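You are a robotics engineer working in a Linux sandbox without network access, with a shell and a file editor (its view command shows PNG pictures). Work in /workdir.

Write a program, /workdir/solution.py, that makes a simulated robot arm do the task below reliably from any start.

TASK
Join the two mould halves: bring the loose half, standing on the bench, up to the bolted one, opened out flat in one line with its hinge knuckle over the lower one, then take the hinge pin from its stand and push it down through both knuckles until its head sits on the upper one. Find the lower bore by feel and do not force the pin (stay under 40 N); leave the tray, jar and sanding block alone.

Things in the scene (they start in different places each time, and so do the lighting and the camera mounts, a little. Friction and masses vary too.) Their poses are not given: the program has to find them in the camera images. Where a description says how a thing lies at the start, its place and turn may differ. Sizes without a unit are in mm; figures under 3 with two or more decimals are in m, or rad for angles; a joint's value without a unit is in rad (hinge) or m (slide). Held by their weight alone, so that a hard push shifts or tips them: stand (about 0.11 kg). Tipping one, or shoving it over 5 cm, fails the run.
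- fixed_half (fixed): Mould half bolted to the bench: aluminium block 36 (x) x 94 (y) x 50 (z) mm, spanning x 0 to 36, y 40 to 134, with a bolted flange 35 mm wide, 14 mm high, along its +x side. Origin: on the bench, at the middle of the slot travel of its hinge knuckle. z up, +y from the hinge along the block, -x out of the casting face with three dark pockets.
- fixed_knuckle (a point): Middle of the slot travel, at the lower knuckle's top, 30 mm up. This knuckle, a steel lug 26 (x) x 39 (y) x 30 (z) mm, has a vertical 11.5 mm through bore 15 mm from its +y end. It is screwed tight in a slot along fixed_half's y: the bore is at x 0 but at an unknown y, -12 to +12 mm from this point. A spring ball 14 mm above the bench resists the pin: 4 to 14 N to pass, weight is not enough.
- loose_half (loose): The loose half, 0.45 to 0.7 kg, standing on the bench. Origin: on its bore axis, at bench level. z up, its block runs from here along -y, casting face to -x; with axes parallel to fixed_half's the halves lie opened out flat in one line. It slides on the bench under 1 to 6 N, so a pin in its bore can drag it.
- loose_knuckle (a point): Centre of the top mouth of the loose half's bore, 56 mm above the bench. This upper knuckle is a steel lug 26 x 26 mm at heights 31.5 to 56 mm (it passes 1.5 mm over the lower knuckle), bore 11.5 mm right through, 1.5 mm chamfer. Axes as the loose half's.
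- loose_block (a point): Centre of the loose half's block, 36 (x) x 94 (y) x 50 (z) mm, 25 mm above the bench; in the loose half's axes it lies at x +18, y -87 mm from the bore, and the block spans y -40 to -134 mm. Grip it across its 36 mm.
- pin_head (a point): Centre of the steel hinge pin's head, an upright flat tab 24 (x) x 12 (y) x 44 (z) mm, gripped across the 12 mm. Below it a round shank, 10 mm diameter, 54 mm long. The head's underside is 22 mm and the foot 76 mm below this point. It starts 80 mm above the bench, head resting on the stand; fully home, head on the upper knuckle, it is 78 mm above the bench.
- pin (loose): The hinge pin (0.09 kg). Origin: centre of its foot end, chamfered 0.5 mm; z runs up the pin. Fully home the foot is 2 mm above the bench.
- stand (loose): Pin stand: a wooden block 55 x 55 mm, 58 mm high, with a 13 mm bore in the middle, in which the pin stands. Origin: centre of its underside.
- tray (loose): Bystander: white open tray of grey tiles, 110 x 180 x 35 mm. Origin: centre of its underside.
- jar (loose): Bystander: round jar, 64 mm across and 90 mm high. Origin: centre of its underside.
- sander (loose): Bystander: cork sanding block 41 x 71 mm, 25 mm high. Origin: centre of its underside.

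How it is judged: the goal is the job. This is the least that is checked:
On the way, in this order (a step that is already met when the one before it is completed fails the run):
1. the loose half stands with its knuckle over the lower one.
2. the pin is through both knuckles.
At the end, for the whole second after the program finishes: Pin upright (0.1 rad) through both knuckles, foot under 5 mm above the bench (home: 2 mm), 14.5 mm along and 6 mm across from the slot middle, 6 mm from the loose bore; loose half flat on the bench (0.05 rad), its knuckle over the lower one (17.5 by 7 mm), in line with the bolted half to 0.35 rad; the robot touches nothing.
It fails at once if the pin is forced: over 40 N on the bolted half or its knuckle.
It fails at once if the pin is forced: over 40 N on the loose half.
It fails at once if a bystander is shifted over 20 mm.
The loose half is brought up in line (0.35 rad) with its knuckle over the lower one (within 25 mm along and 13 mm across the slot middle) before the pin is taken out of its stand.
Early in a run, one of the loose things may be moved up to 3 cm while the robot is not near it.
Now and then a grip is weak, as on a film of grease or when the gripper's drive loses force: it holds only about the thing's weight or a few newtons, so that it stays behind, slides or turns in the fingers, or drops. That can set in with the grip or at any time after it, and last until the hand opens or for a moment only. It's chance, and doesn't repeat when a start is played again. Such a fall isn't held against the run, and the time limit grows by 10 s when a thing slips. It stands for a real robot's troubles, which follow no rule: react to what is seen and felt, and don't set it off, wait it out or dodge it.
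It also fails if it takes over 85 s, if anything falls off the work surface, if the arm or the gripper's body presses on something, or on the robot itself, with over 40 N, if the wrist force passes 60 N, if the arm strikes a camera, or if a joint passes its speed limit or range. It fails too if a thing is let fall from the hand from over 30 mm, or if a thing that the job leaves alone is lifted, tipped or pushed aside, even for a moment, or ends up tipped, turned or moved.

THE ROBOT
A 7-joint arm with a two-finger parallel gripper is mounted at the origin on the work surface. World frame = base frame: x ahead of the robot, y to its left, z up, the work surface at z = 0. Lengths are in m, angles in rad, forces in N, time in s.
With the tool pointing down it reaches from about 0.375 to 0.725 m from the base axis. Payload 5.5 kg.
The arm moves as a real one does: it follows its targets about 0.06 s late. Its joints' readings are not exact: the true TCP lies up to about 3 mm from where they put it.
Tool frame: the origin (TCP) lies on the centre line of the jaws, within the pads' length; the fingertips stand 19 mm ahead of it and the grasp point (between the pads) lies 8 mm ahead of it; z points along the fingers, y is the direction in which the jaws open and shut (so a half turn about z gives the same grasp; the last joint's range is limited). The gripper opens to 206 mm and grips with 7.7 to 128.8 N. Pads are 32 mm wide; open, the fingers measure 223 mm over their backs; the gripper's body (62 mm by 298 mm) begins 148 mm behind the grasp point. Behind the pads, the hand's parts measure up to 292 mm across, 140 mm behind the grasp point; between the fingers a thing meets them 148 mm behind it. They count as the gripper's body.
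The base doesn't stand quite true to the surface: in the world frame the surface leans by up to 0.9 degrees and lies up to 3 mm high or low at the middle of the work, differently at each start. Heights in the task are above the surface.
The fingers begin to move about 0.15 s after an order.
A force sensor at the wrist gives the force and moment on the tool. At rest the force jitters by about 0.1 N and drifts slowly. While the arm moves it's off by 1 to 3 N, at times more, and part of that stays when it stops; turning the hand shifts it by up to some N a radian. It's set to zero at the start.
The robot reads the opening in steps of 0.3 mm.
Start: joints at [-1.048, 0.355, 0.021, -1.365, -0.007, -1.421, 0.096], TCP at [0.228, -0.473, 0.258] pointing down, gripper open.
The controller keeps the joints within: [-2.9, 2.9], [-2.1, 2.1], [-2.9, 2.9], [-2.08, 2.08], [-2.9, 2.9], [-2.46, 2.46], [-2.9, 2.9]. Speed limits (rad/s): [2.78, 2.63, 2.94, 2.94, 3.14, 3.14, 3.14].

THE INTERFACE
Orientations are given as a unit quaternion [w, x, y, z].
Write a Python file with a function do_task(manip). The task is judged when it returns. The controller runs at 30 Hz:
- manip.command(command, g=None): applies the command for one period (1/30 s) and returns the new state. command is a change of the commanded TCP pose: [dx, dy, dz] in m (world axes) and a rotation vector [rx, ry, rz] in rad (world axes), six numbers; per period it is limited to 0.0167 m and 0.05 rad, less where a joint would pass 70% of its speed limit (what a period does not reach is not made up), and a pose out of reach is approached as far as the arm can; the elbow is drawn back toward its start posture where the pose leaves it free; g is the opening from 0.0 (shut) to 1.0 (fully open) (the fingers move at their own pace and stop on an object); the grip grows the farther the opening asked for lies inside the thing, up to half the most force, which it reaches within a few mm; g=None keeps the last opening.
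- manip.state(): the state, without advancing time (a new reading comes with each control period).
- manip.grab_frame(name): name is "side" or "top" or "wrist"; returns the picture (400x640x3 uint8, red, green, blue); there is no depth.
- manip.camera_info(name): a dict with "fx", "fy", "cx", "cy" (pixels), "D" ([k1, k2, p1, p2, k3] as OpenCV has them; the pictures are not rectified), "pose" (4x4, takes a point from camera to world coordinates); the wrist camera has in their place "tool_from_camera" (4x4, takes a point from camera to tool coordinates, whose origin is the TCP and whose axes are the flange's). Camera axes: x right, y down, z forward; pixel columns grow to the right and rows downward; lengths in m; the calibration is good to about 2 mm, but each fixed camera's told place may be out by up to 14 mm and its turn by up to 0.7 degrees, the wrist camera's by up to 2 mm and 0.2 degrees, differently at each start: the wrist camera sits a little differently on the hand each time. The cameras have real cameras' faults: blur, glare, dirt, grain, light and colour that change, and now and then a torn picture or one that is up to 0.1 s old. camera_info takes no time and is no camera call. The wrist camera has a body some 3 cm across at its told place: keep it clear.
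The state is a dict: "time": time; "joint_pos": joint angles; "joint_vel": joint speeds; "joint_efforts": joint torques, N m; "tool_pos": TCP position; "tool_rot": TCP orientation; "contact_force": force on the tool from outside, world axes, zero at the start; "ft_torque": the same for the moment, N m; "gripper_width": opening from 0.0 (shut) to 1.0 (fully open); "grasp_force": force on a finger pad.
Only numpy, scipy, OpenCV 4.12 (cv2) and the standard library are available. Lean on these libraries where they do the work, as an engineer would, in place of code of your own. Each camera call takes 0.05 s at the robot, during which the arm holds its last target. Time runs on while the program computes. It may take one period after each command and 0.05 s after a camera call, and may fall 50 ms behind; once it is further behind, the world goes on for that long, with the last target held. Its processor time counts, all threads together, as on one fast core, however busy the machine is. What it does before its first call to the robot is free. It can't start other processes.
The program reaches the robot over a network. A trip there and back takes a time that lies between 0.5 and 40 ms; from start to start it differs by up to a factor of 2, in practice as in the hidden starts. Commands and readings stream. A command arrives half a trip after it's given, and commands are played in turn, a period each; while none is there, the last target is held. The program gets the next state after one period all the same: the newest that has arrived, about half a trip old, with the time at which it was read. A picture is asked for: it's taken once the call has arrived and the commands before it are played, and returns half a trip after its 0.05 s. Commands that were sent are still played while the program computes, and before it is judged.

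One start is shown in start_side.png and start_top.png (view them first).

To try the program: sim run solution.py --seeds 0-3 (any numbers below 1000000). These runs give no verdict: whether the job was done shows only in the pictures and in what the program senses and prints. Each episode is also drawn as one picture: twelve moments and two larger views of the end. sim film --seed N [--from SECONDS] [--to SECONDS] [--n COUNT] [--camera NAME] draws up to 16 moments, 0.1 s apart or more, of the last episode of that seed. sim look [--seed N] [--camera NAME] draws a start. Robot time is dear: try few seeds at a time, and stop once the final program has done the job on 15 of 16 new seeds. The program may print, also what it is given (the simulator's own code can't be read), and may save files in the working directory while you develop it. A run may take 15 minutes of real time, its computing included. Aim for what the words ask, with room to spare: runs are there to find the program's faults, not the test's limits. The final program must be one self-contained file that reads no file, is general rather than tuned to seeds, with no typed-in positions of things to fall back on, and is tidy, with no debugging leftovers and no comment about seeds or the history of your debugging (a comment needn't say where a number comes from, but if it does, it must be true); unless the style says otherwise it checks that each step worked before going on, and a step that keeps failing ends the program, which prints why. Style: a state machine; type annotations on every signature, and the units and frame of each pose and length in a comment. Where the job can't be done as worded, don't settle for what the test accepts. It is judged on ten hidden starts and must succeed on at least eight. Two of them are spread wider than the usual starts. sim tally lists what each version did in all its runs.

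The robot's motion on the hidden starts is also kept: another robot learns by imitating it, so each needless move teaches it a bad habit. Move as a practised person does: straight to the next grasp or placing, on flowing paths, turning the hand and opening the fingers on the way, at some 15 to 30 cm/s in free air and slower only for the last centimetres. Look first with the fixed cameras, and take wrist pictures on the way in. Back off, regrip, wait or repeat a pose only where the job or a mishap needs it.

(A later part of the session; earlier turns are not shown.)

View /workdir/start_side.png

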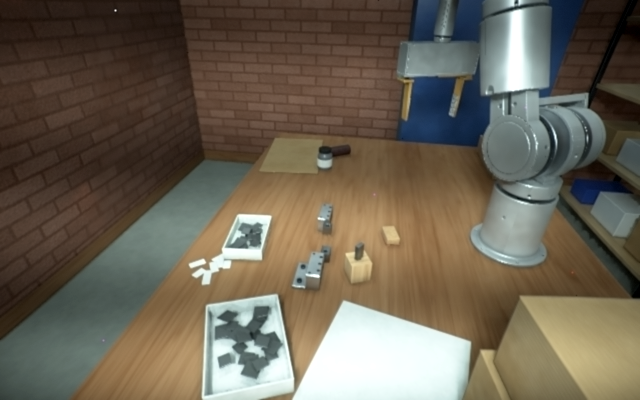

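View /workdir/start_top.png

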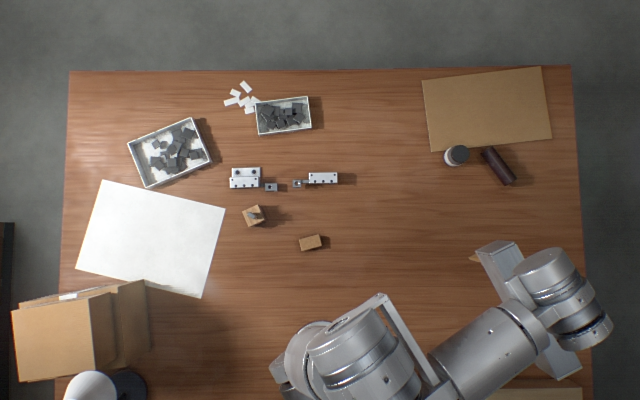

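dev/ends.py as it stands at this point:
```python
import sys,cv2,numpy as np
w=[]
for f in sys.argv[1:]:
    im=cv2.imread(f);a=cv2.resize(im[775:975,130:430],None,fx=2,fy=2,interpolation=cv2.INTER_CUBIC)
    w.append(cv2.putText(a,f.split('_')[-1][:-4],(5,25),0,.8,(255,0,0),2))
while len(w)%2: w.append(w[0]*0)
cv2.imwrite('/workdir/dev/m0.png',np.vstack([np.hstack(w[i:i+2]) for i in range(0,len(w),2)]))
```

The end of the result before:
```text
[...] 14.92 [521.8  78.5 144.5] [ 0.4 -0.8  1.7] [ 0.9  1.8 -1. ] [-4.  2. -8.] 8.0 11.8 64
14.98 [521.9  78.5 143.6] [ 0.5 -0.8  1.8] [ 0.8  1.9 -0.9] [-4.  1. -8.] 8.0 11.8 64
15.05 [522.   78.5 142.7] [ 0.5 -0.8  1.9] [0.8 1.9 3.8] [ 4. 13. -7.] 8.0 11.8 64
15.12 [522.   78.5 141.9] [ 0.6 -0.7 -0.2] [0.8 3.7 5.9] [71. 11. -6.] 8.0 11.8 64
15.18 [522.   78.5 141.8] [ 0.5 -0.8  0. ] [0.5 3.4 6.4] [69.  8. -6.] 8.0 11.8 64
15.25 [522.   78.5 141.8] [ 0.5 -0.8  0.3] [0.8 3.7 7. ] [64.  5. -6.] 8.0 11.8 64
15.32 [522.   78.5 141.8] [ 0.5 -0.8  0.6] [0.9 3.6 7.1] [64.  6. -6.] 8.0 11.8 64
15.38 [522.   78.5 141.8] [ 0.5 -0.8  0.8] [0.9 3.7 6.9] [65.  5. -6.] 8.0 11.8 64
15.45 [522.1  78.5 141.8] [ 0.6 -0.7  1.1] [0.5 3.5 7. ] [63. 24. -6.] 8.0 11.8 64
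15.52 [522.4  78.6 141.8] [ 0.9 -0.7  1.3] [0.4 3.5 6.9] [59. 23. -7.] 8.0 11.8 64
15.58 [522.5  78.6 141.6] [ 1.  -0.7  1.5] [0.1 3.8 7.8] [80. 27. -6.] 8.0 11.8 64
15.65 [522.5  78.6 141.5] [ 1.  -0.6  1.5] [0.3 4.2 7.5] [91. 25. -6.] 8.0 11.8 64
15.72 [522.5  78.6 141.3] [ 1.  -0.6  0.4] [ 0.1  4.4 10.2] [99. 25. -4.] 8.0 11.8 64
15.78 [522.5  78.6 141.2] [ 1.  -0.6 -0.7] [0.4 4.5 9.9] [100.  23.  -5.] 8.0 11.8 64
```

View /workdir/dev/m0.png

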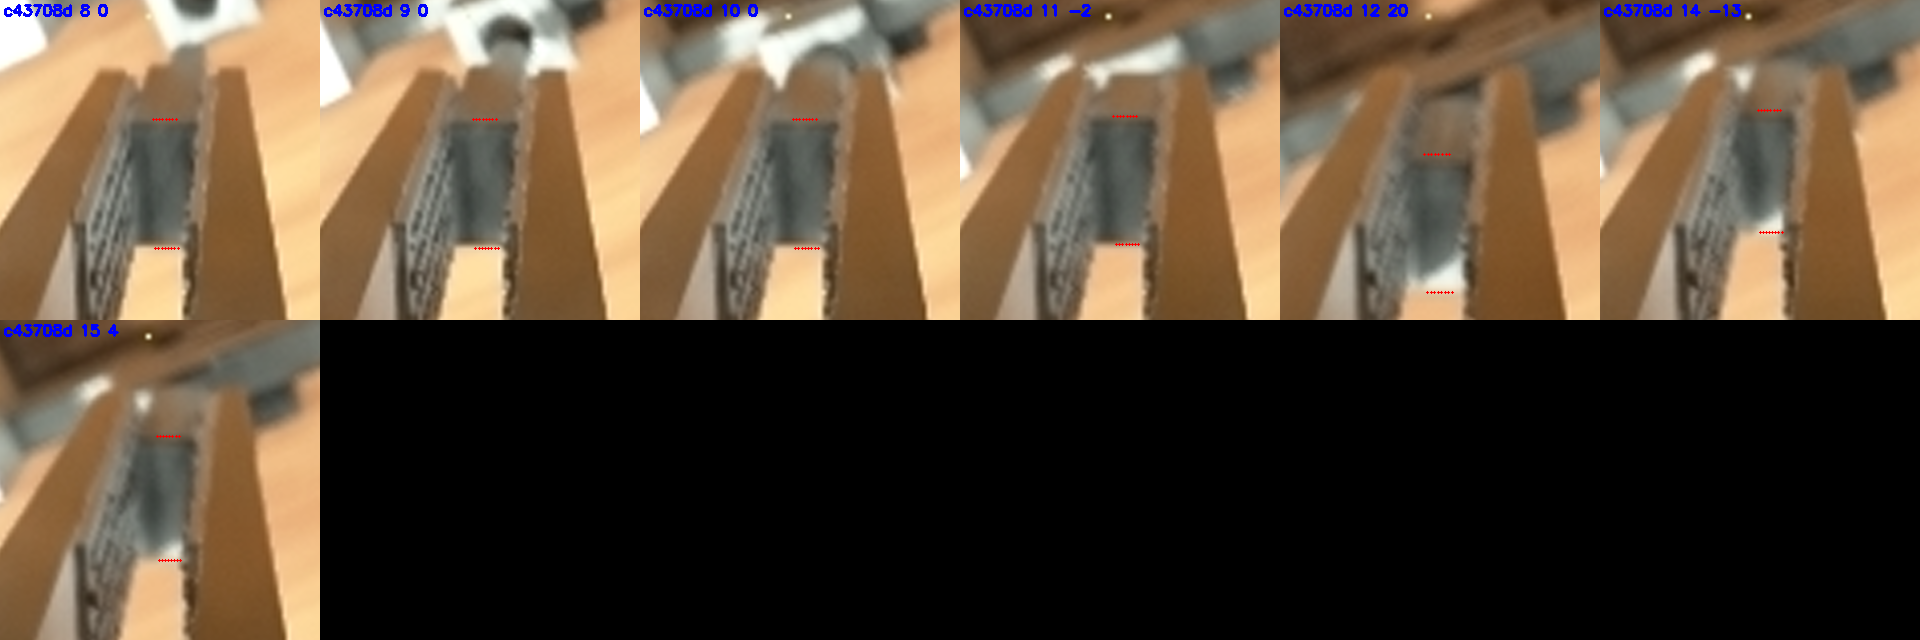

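```bash
cd /workdir/dev && python3 - <<'E'
import glob,pickle,itertools,numpy as np
for fn in sorted(glob.glob('data/run_*.pkl')):
    I,fr,log=pickle.load(open(fn,'rb'))
    o=[]
    for k,g in itertools.groupby(log,key=lambda l:(round(l[1]*206,1),round(l[2]['grasp_force']/2)*2)):
        g=list(g)
        if len(g)>3 and k[1]>0: o.append('%.1f-%.1f:%s'%(g[0][2]['time'],g[-1][2]['time'],k))
    print(fn[9:-4],' '.join(o))
E
```

```text
0214a8 4.6-6.5:(35.6, 18) 10.7-18.9:(8.0, 64)
08aa81b 4.8-5.6:(35.6, 18) 5.6-5.7:(36.4, 18) 7.4-9.6:(35.6, 18) 9.6-9.7:(56.0, 18) 20.9-36.5:(8.0, 64) 36.5-36.6:(12.3, 64) 40.3-42.3:(8.0, 64)
5f722a 4.8-6.9:(35.6, 18) 11.8-22.6:(8.0, 64)
7b5a88 5.1-6.9:(35.4, 24) 6.9-7.0:(56.0, 24) 11.8-21.4:(8.0, 64) 21.5-21.6:(40.0, 64)
7b5a88e6 5.2-7.5:(34.5, 56) 7.7-7.8:(56.0, 56) 12.4-18.2:(8.0, 64) 18.4-18.5:(36.0, 64)
93cdb3 4.8-7.2:(35.6, 18) 7.3-7.4:(56.0, 18) 11.9-22.2:(8.0, 64) 22.2-22.3:(40.0, 64)
a5818a 4.8-6.5:(35.6, 18)
a5818ad 4.9-6.6:(35.6, 18) 6.6-6.8:(56.0, 18) 11.8-30.5:(8.0, 64)
abc356a 4.8-7.0:(35.6, 18) 7.1-7.2:(36.0, 18) 7.3-8.3:(36.0, 4) 8.3-8.5:(56.0, 4) 13.0-13.2:(13.0, 64) 16.9-27.4:(8.0, 64)
afd94e 4.8-6.8:(35.6, 18) 11.2-18.9:(8.0, 64)
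c43708 4.9-6.5:(35.6, 18) 6.5-6.7:(56.0, 18) 11.4-29.3:(8.0, 64)
c43708d 5.2-6.8:(35.6, 18) 6.8-7.0:(56.0, 18) 11.5-11.7:(8.0, 64) 11.8-20.7:(8.0, 22) 22.5-23.1:(8.0, 64) 23.2-23.7:(8.0, 6)
dfb932 4.5-6.6:(35.6, 18) 11.3-19.9:(8.0, 64)
e83226c 4.7-6.9:(35.6, 18) 13.2-14.4:(8.0, 64) 14.5-14.6:(8.0, 64) 14.7-18.7:(8.0, 64) 18.8-18.9:(12.3, 64) 19.1-20.0:(8.0, 64) 20.1-20.3:(40.0, 64) 21.8-22.6:(8.0, 64)
eb8137 4.8-6.9:(35.6, 18) 7.0-7.1:(56.0, 18) 12.0-20.4:(8.0, 64)
f981ae 4.9-6.9:(35.6, 18) 11.2-20.2:(8.0, 64)
```

```bash
cd /workdir && sim run solution.py --seeds 110-113
```

```text
seed 110: ran (22.47 s, 0.47 s of it while the program computed)
  peaks (forces smoothed over 0.04 s; joint_speed as a share of its limit): {'wrist_N': 8.05, 'joint_speed': 0.54}
  printed:
    the head is seated, with the foot about 2 mm above the bench
    done
seed 111: ran (24.34 s, 0.43 s of it while the program computed)
  peaks (forces smoothed over 0.04 s; joint_speed as a share of its limit): {'wrist_N': 8.71, 'joint_speed': 0.58}
  printed:
    18.8 s: the pin met the lower knuckle; next FEEL_FOR_BORE
    the head is seated, with the foot about 2 mm above the bench
    done
seed 112: ran (24.82 s, 0.34 s of it while the program computed)
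  peaks (forces smoothed over 0.04 s; joint_speed as a share of its limit): {'wrist_N': 14.61, 'joint_speed': 0.46}
  printed:
    19.9 s: the head isn't seated; next REGRIP_PIN
    the head is seated, with the foot about 3 mm above the bench
    done
seed 113: ran (22.05 s, 0.48 s of it while the program computed)
  peaks (forces smoothed over 0.04 s; joint_speed as a share of its limit): {'wrist_N': 10.09, 'joint_speed': 0.45}
  printed:
    the head is seated, with the foot about 0 mm above the bench
    done
seed 110 drawn, picture: /workdir/pics/film_33_110.png
seed 111 drawn, picture: /workdir/pics/film_33_111.png
seed 112 drawn, picture: /workdir/pics/film_33_112.png
seed 113 drawn, picture: /workdir/pics/film_33_113.png
4 run
```

```bash
cd /workdir && python3 dev/ends.py pics/film_33_11?.png; sim film --seed 112 --from 16.5 --to 22.5 --n 12 --camera wrist
```

View /workdir/dev/m0.png

```text
picture: /workdir/pics/part_0_112.png
```

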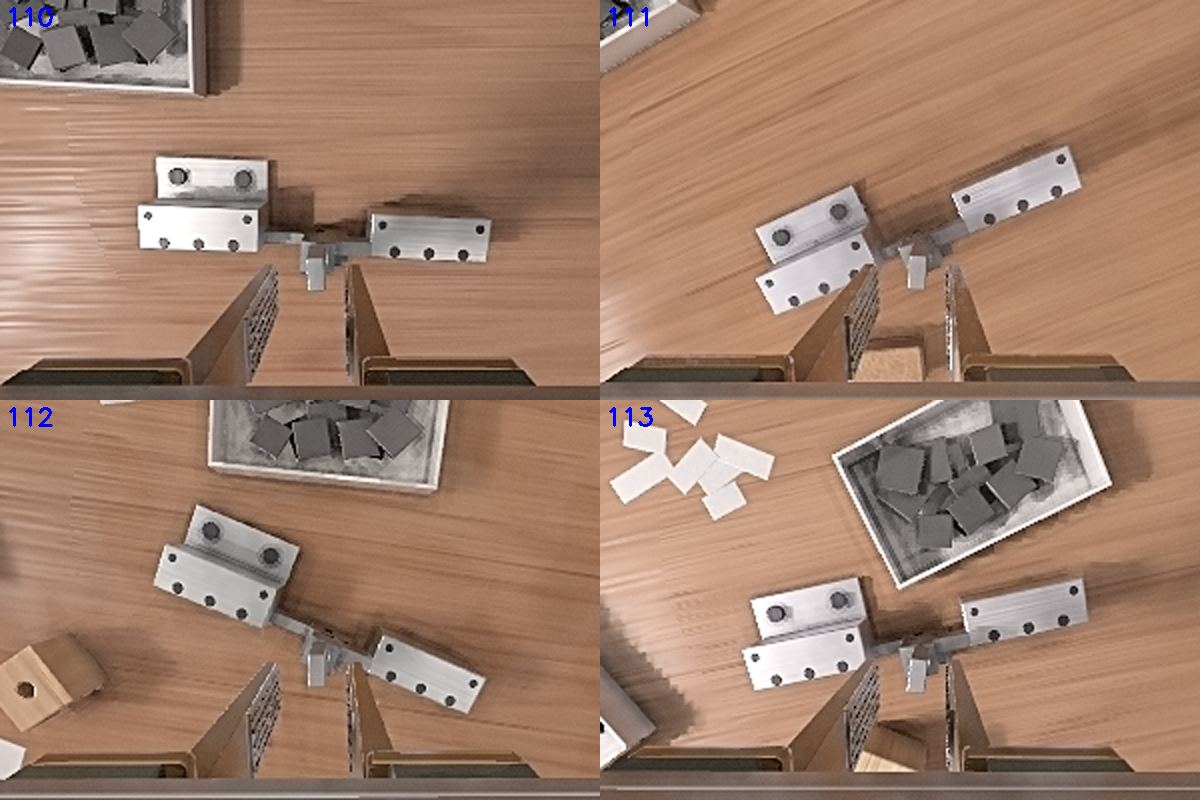

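View /workdir/pics/part_0_112.png

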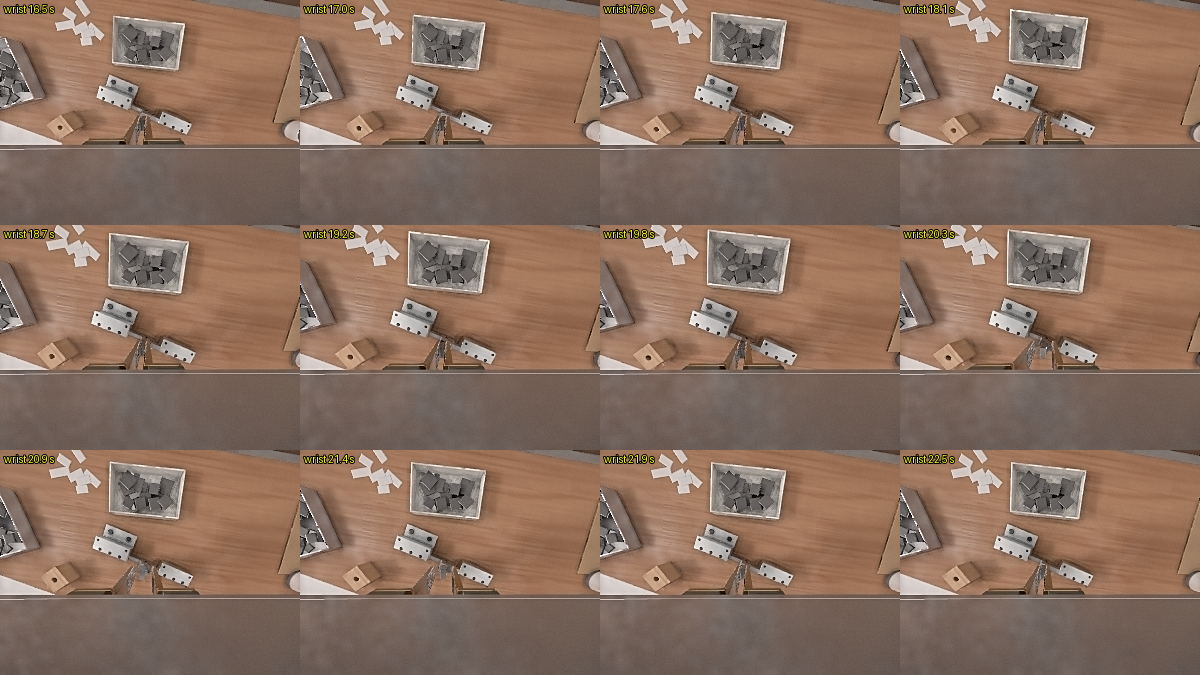

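```bash
cd /workdir && sim run solution.py --seeds 114-117
```

```text
seed 114: ran (23.48 s, 0.6 s of it while the program computed)
  peaks (forces smoothed over 0.04 s; joint_speed as a share of its limit): {'wrist_N': 10.58, 'joint_speed': 0.5}
  printed:
    the head is seated, with the foot about 3 mm above the bench
    done
seed 115: ran (22.07 s, 0.48 s of it while the program computed)
  peaks (forces smoothed over 0.04 s; joint_speed as a share of its limit): {'wrist_N': 11.4, 'joint_speed': 0.58}
  printed:
    0.0 s: a half isn't in the top picture; next LOOK
    0.0 s: a half isn't in the top picture; next LOOK
    the head is seated, with the foot about 1 mm above the bench
    done
seed 116: ran (21.09 s, 0.23 s of it while the program computed)
  peaks (forces smoothed over 0.04 s; joint_speed as a share of its limit): {'wrist_N': 8.2, 'joint_speed': 0.45}
  printed:
    the head is seated, with the foot about 2 mm above the bench
    done
seed 117: ran (26.85 s, 0.42 s of it while the program computed)
  peaks (forces smoothed over 0.04 s; joint_speed as a share of its limit): {'wrist_N': 11.36, 'joint_speed': 0.46}
  printed:
    18.5 s: the pin met the lower knuckle; next FEEL_FOR_BORE
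    19.9 s: the pin met the lower knuckle; next FEEL_FOR_BORE
    21.0 s: the pin met the lower knuckle; next FEEL_FOR_BORE
    the head is seated, with the foot about 2 mm above the bench
    done
seed 114 drawn, picture: /workdir/pics/film_37_114.png
seed 115 drawn, picture: /workdir/pics/film_37_115.png
seed 116 drawn, picture: /workdir/pics/film_37_116.png
seed 117 drawn, picture: /workdir/pics/film_37_117.png
4 run
```

```bash
cd /workdir && python3 dev/ends.py pics/film_37_11?.png; sim look --seed 115 --camera top; sim run solution.py --seeds 118-121
```

View /workdir/dev/m0.png

```text
picture: /workdir/pics/look_47.png
seed 118: ran (31.47 s, 0.32 s of it while the program computed)
  peaks (forces smoothed over 0.04 s; joint_speed as a share of its limit): {'wrist_N': 15.71, 'joint_speed': 0.42}
  printed:
    18.3 s: the pin met the lower knuckle; next FEEL_FOR_BORE
    19.6 s: the pin met the lower knuckle; next FEEL_FOR_BORE
    21.2 s: the pin met the lower knuckle; next FEEL_FOR_BORE
    22.7 s: the pin met the lower knuckle; next FEEL_FOR_BORE
    23.8 s: the pin met the lower knuckle; next FEEL_FOR_BORE
    25.4 s: the pin met the lower knuckle; next FEEL_FOR_BORE
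    the head is seated, with the foot about 2 mm above the bench
    done
seed 119: ran (22.71 s, 0.28 s of it while the program computed)
  peaks (forces smoothed over 0.04 s; joint_speed as a share of its limit): {'wrist_N': 9.02, 'joint_speed': 0.43}
  printed:
    the head is seated, with the foot about 1 mm above the bench
    done
seed 120: ran (22.3 s, 0.34 s of it while the program computed)
  peaks (forces smoothed over 0.04 s; joint_speed as a share of its limit): {'wrist_N': 9.53, 'joint_speed': 0.47}
  printed:
    the pin has slid in the pads
    the head is seated, with the foot about 1 mm above the bench
    done
seed 121: ran (20.9 s, 0.25 s of it while the program computed)
  peaks (forces smoothed over 0.04 s; joint_speed as a share of its limit): {'wrist_N': 8.39, 'joint_speed': 0.46}
  printed:
    the head is seated, with the foot about 2 mm above the bench
    done
seed 118 drawn, picture: /workdir/pics/film_41_118.png
seed 119 drawn, picture: /workdir/pics/film_41_119.png
seed 120 drawn, picture: /workdir/pics/film_41_120.png
seed 121 drawn, picture: /workdir/pics/film_41_121.png
4 run
```

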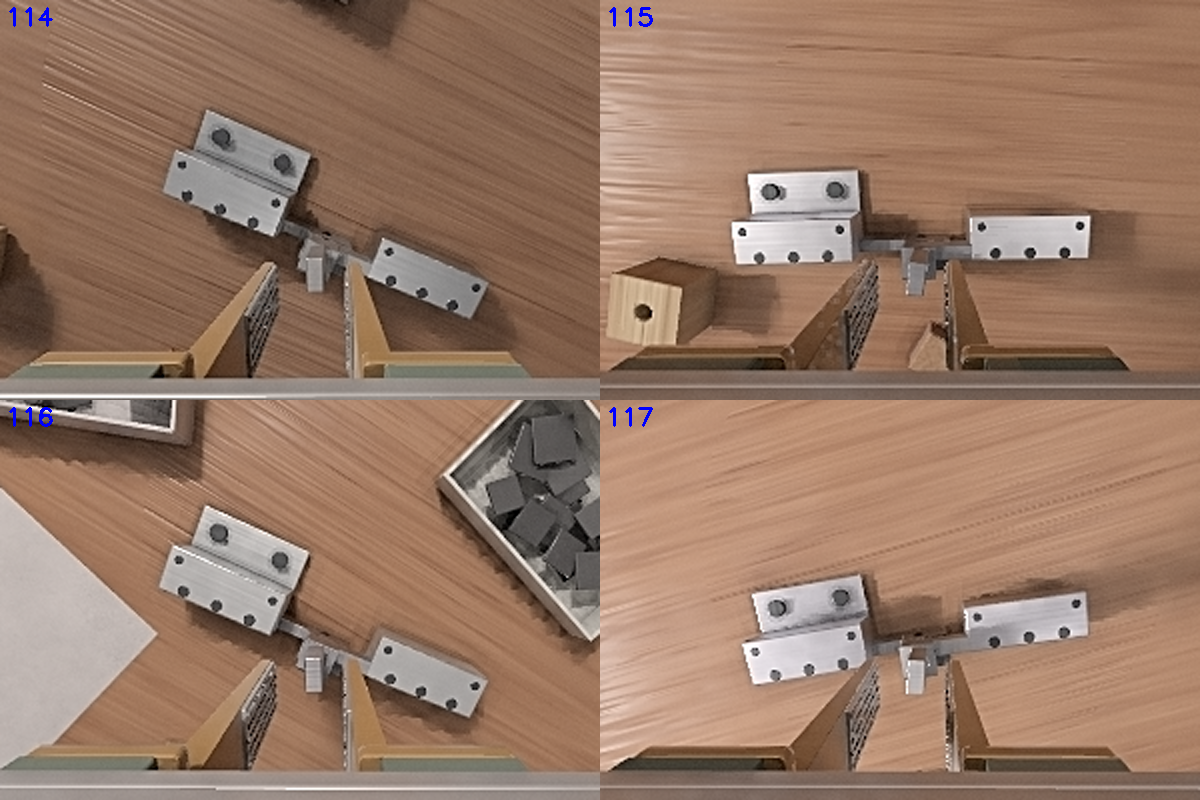

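```bash
cd /workdir && sim run solution.py --seeds 122-125; python3 dev/ends.py pics/film_41_1??.png $(ls pics/film_*_12[2-5].png); sim tally | tail -8
```

View /workdir/dev/m0.png

```text
seed 122: ran (22.06 s, 0.1 s of it while the program computed)
  peaks (forces smoothed over 0.04 s; joint_speed as a share of its limit): {'wrist_N': 9.34, 'joint_speed': 0.49}
  printed:
    the head is seated, with the foot about 1 mm above the bench
    done
seed 123: ran (26.78 s, 0.53 s of it while the program computed)
  peaks (forces smoothed over 0.04 s; joint_speed as a share of its limit): {'wrist_N': 18.7, 'joint_speed': 0.33}
  printed:
    11.9 s: the pin slipped from the pads; next FIND_LOST_PIN
    18.9 s: the pin met the upper knuckle; next ENTER_UPPER_BORE
    the head is seated, with the foot about 1 mm above the bench
    done
seed 124: ran (23.07 s, 0.33 s of it while the program computed)
  peaks (forces smoothed over 0.04 s; joint_speed as a share of its limit): {'wrist_N': 9.65, 'joint_speed': 0.4}
  printed:
    the head is seated, with the foot about 3 mm above the bench
    done
seed 125: ran (24.21 s, 0.29 s of it while the program computed)
  peaks (forces smoothed over 0.04 s; joint_speed as a share of its limit): {'wrist_N': 9.44, 'joint_speed': 0.51}
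  printed:
    the head is seated, with the foot about 2 mm above the bench
    done
seed 122 drawn, picture: /workdir/pics/film_45_122.png
seed 123 drawn, picture: /workdir/pics/film_45_123.png
seed 124 drawn, picture: /workdir/pics/film_45_124.png
seed 125 drawn, picture: /workdir/pics/film_45_125.png
4 run
version 8, dev/try.py: 1 runs, on seeds 11; peak wrist force 23 N, highest fall 0 mm, largest shift of a thing to be left alone 1 mm
version 9, dev/try.py: 1 runs, on seeds 9; peak wrist force 22 N, highest fall 6 mm, largest shift of a thing to be left alone 1 mm
version 10, solution.py: 4 runs, on seeds 100-103; peak wrist force 29 N, highest fall 0 mm, largest shift of a thing to be left alone 1 mm
version 11, dev/try.py: 1 runs, on seeds 102; peak wrist force 28 N, highest fall 0 mm, largest shift of a thing to be left alone 1 mm
version 12, solution.py: 4 runs, on seeds 104-107; peak wrist force 22 N, highest fall 0 mm, largest shift of a thing to be left alone 2 mm
version 13, dev/try.py: 2 runs, on seeds 105,107; peak wrist force 63 N, highest fall 0 mm, largest shift of a thing to be left alone 2 mm
version 14, dev/try.py: 2 runs, on seeds 105,107; peak wrist force 17 N, highest fall 0 mm, largest shift of a thing to be left alone 1 mm
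version 15, solution.py as it stands: 16 runs, on seeds 110-125; peak wrist force 19 N, highest fall 0 mm, largest shift of a thing to be left alone 3 mm
```

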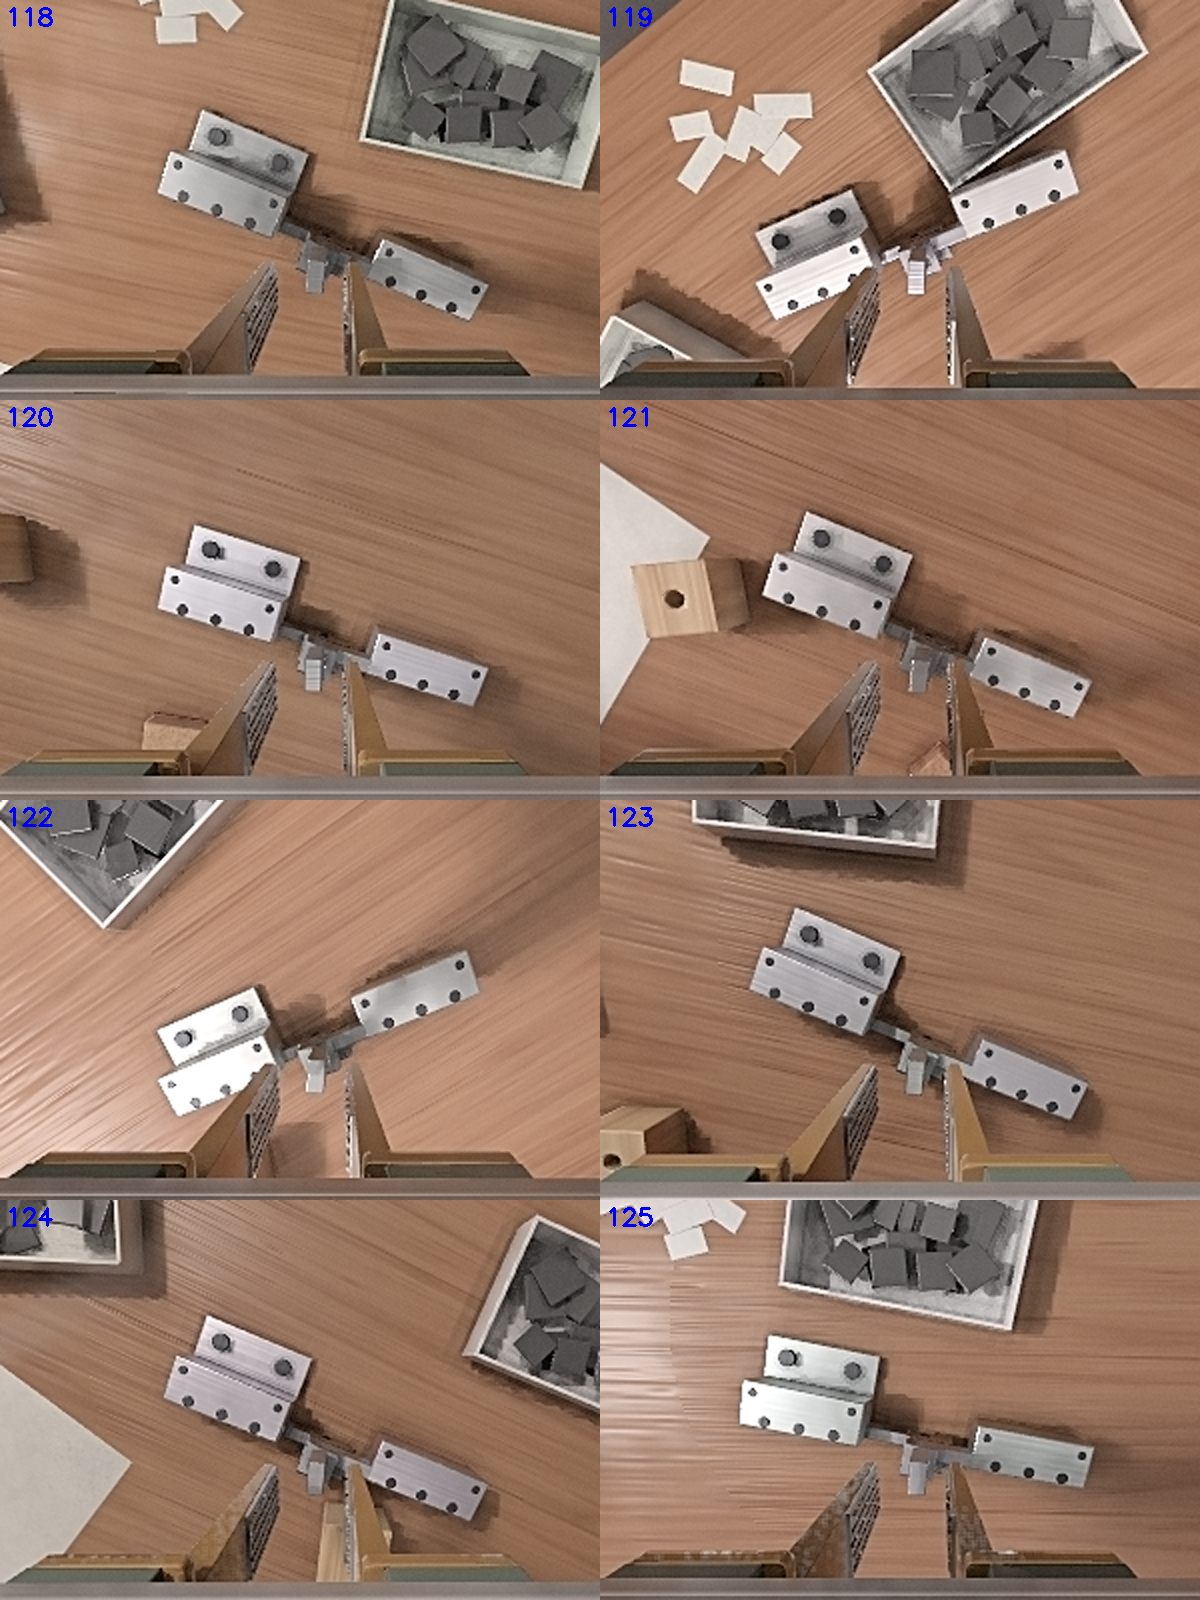

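```bash
cd /workdir && python3 - <<'E'
import cv2,glob,numpy as np
# first and last side-view tiles of every final run: where did pixels change?
w=[]
for s in range(110,126):
    f=sorted(glob.glob('pics/film_*_%d.png'%s))[-1];im=cv2.imread(f)
    a,b=im[0:225,0:300],im[450:675,900:1200]
    d=np.clip(np.abs(a.astype(int)-b).max(2)*5,0,255).astype(np.uint8)
    o=(0.45*b).astype(np.uint8);o[...,2]=np.maximum(o[...,2],d)
    w.append(cv2.putText(cv2.resize(o[65:185,80:240],None,fx=3,fy=3,interpolation=cv2.INTER_NEAREST),str(s),(5,25),0,.8,(255,255,255),2))
cv2.imwrite('dev/m0.png',np.vstack([np.hstack(w[i:i+4]) for i in range(0,16,4)]))
E
sim film --seed 119 --from 3.5 --to 8.5 --n 8 --camera wrist
```

View /workdir/dev/m0.png

```text
picture: /workdir/pics/part_1_119.png
```

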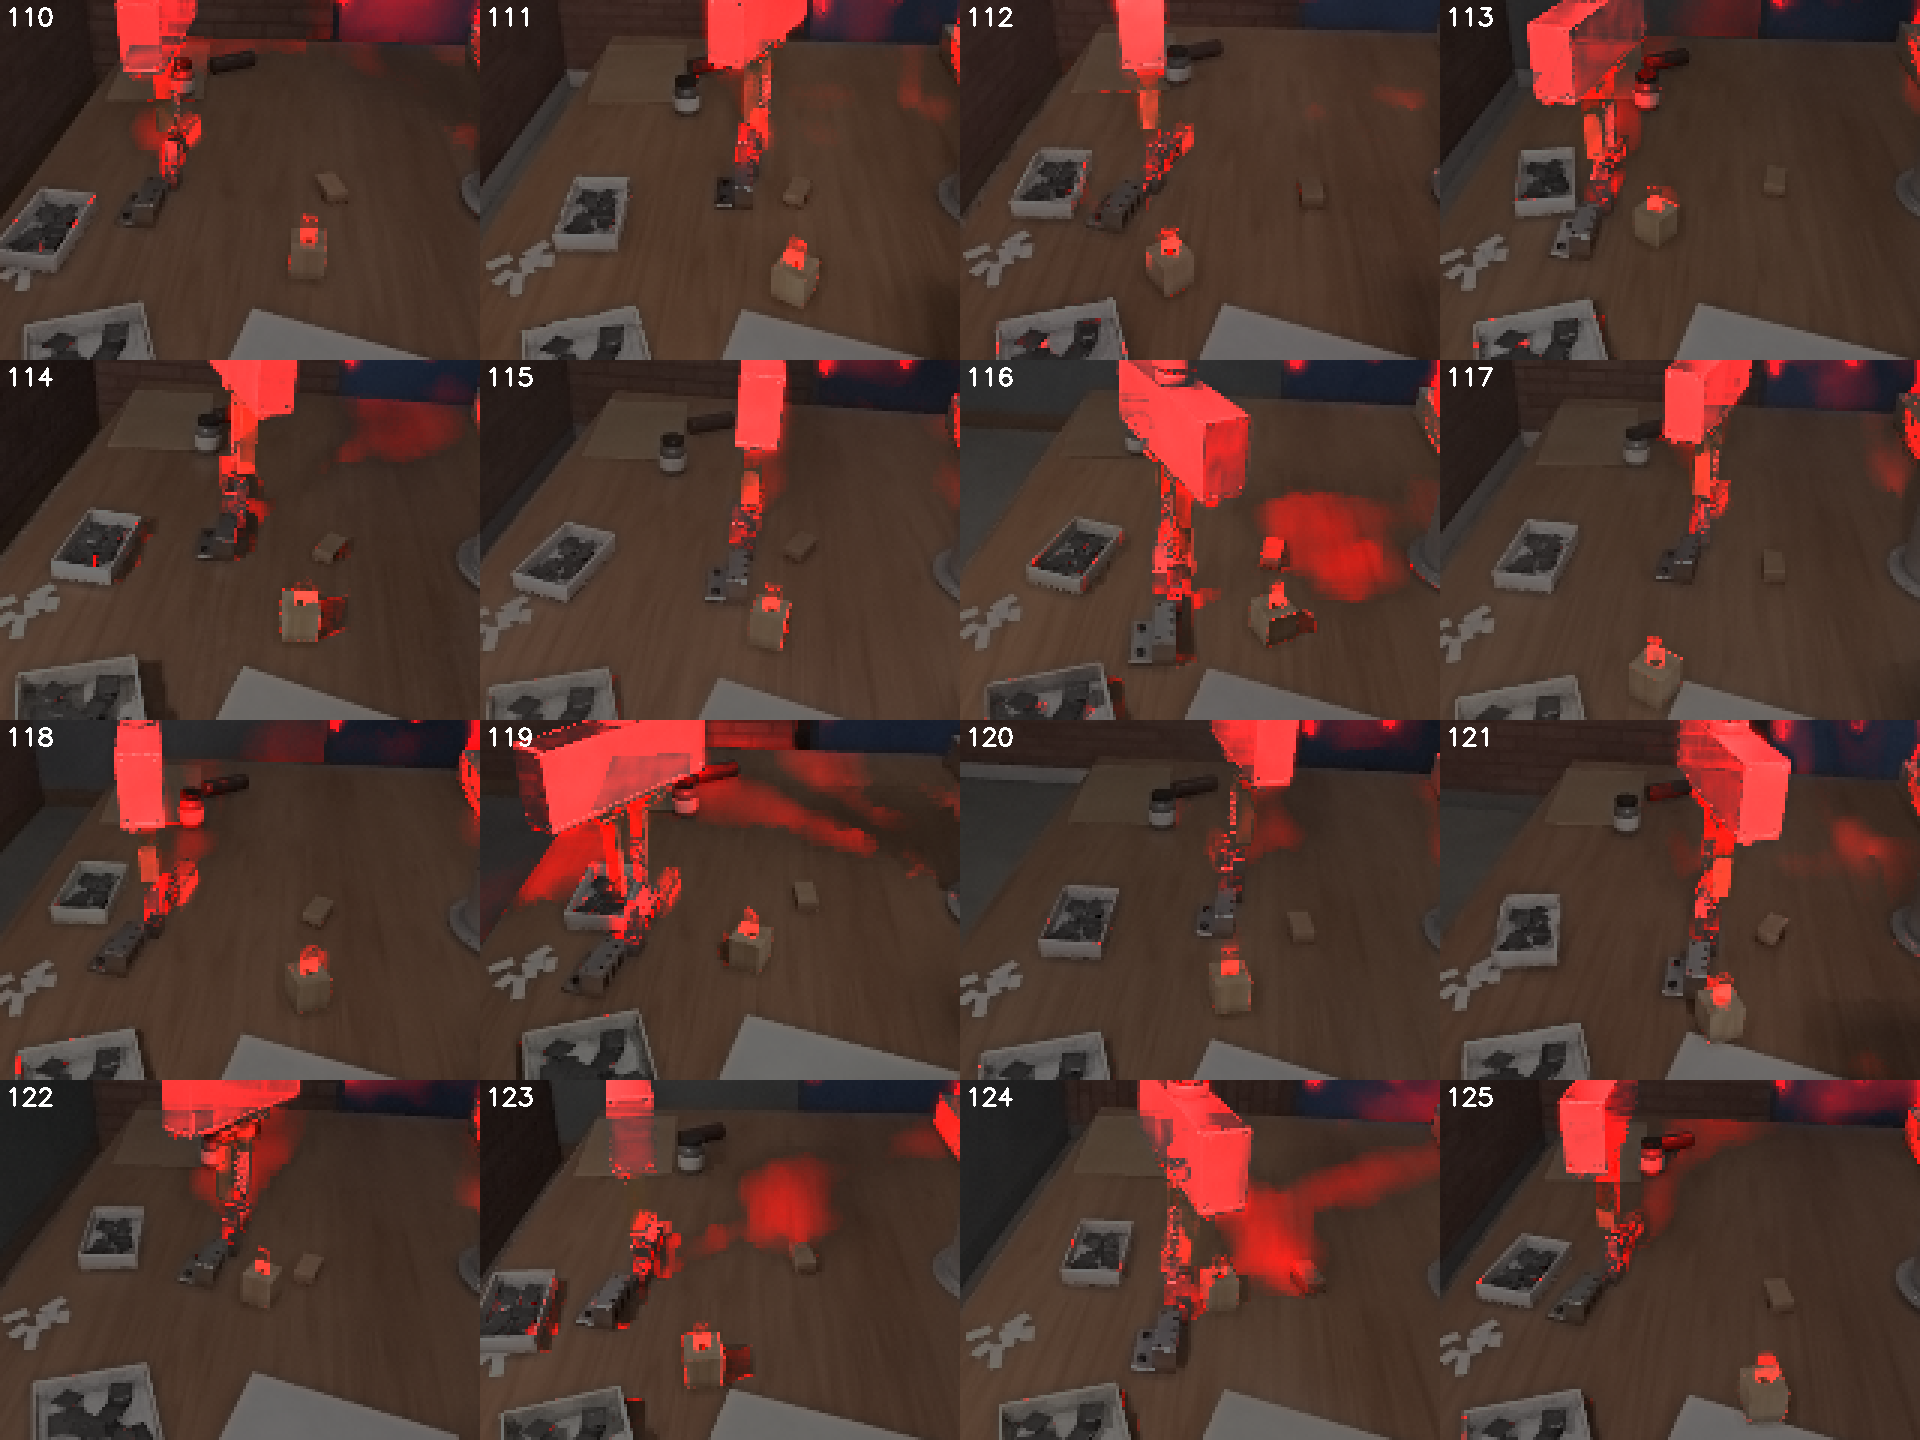

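View /workdir/pics/part_1_119.png

```bash
cd /workdir && grep -n -i "seed\|debug\|todo\|pickle\|open(" solution.py; wc -l solution.py; grep -n "print(" solution.py; sim tally | tail -1
```

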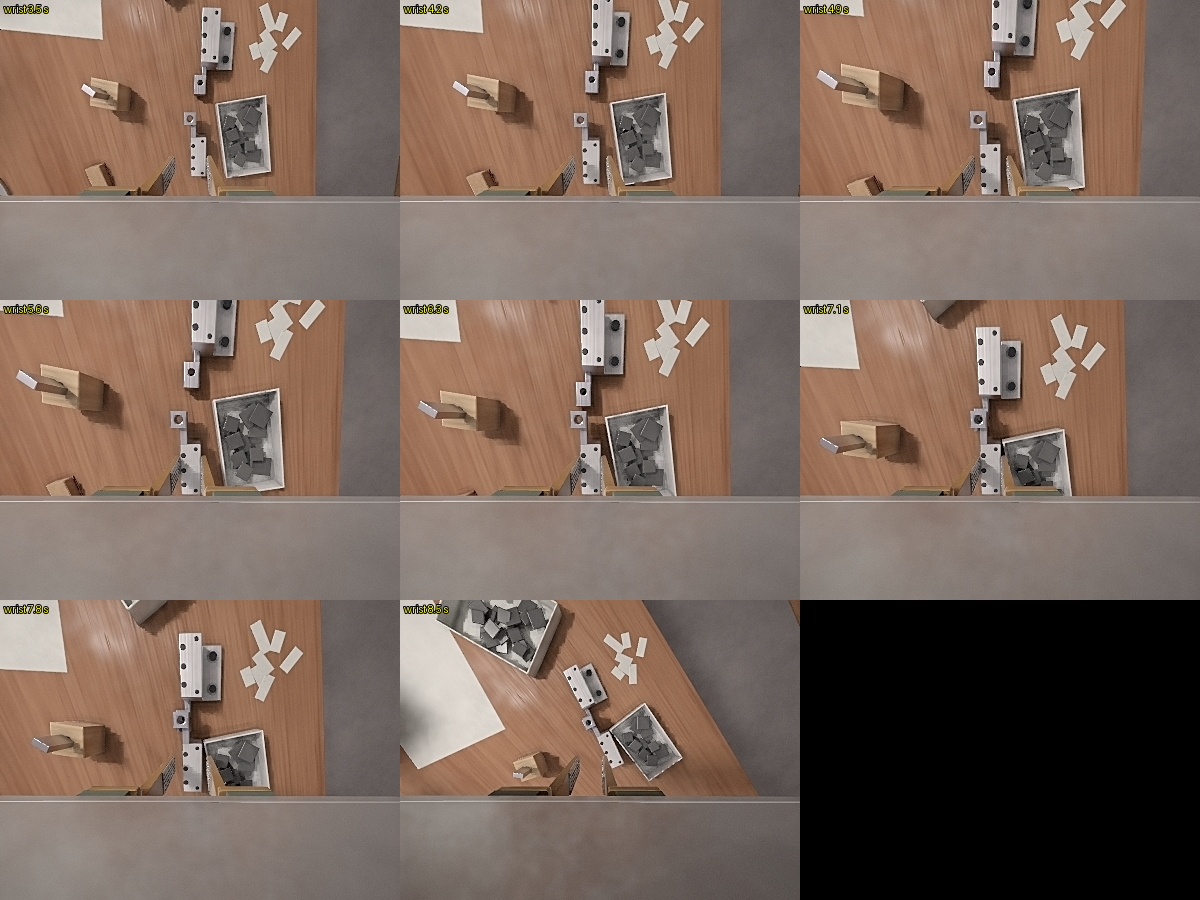

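```text
1248 solution.py
674:        print(f"{self.arm.state['time']:.1f} s: {what}; next {then.name}")
1119:            print("the pin has slid in the pads")
1200:            print(f"the head is seated, with the foot about {round(self.foot_height() / MM)} mm above the bench")
1244:        print("done")
1248:        print(f"gave up: {reason}")
version 15, solution.py as it stands: 16 runs, on seeds 110-125; peak wrist force 19 N, highest fall 0 mm, largest shift of a thing to be left alone 3 mm
```

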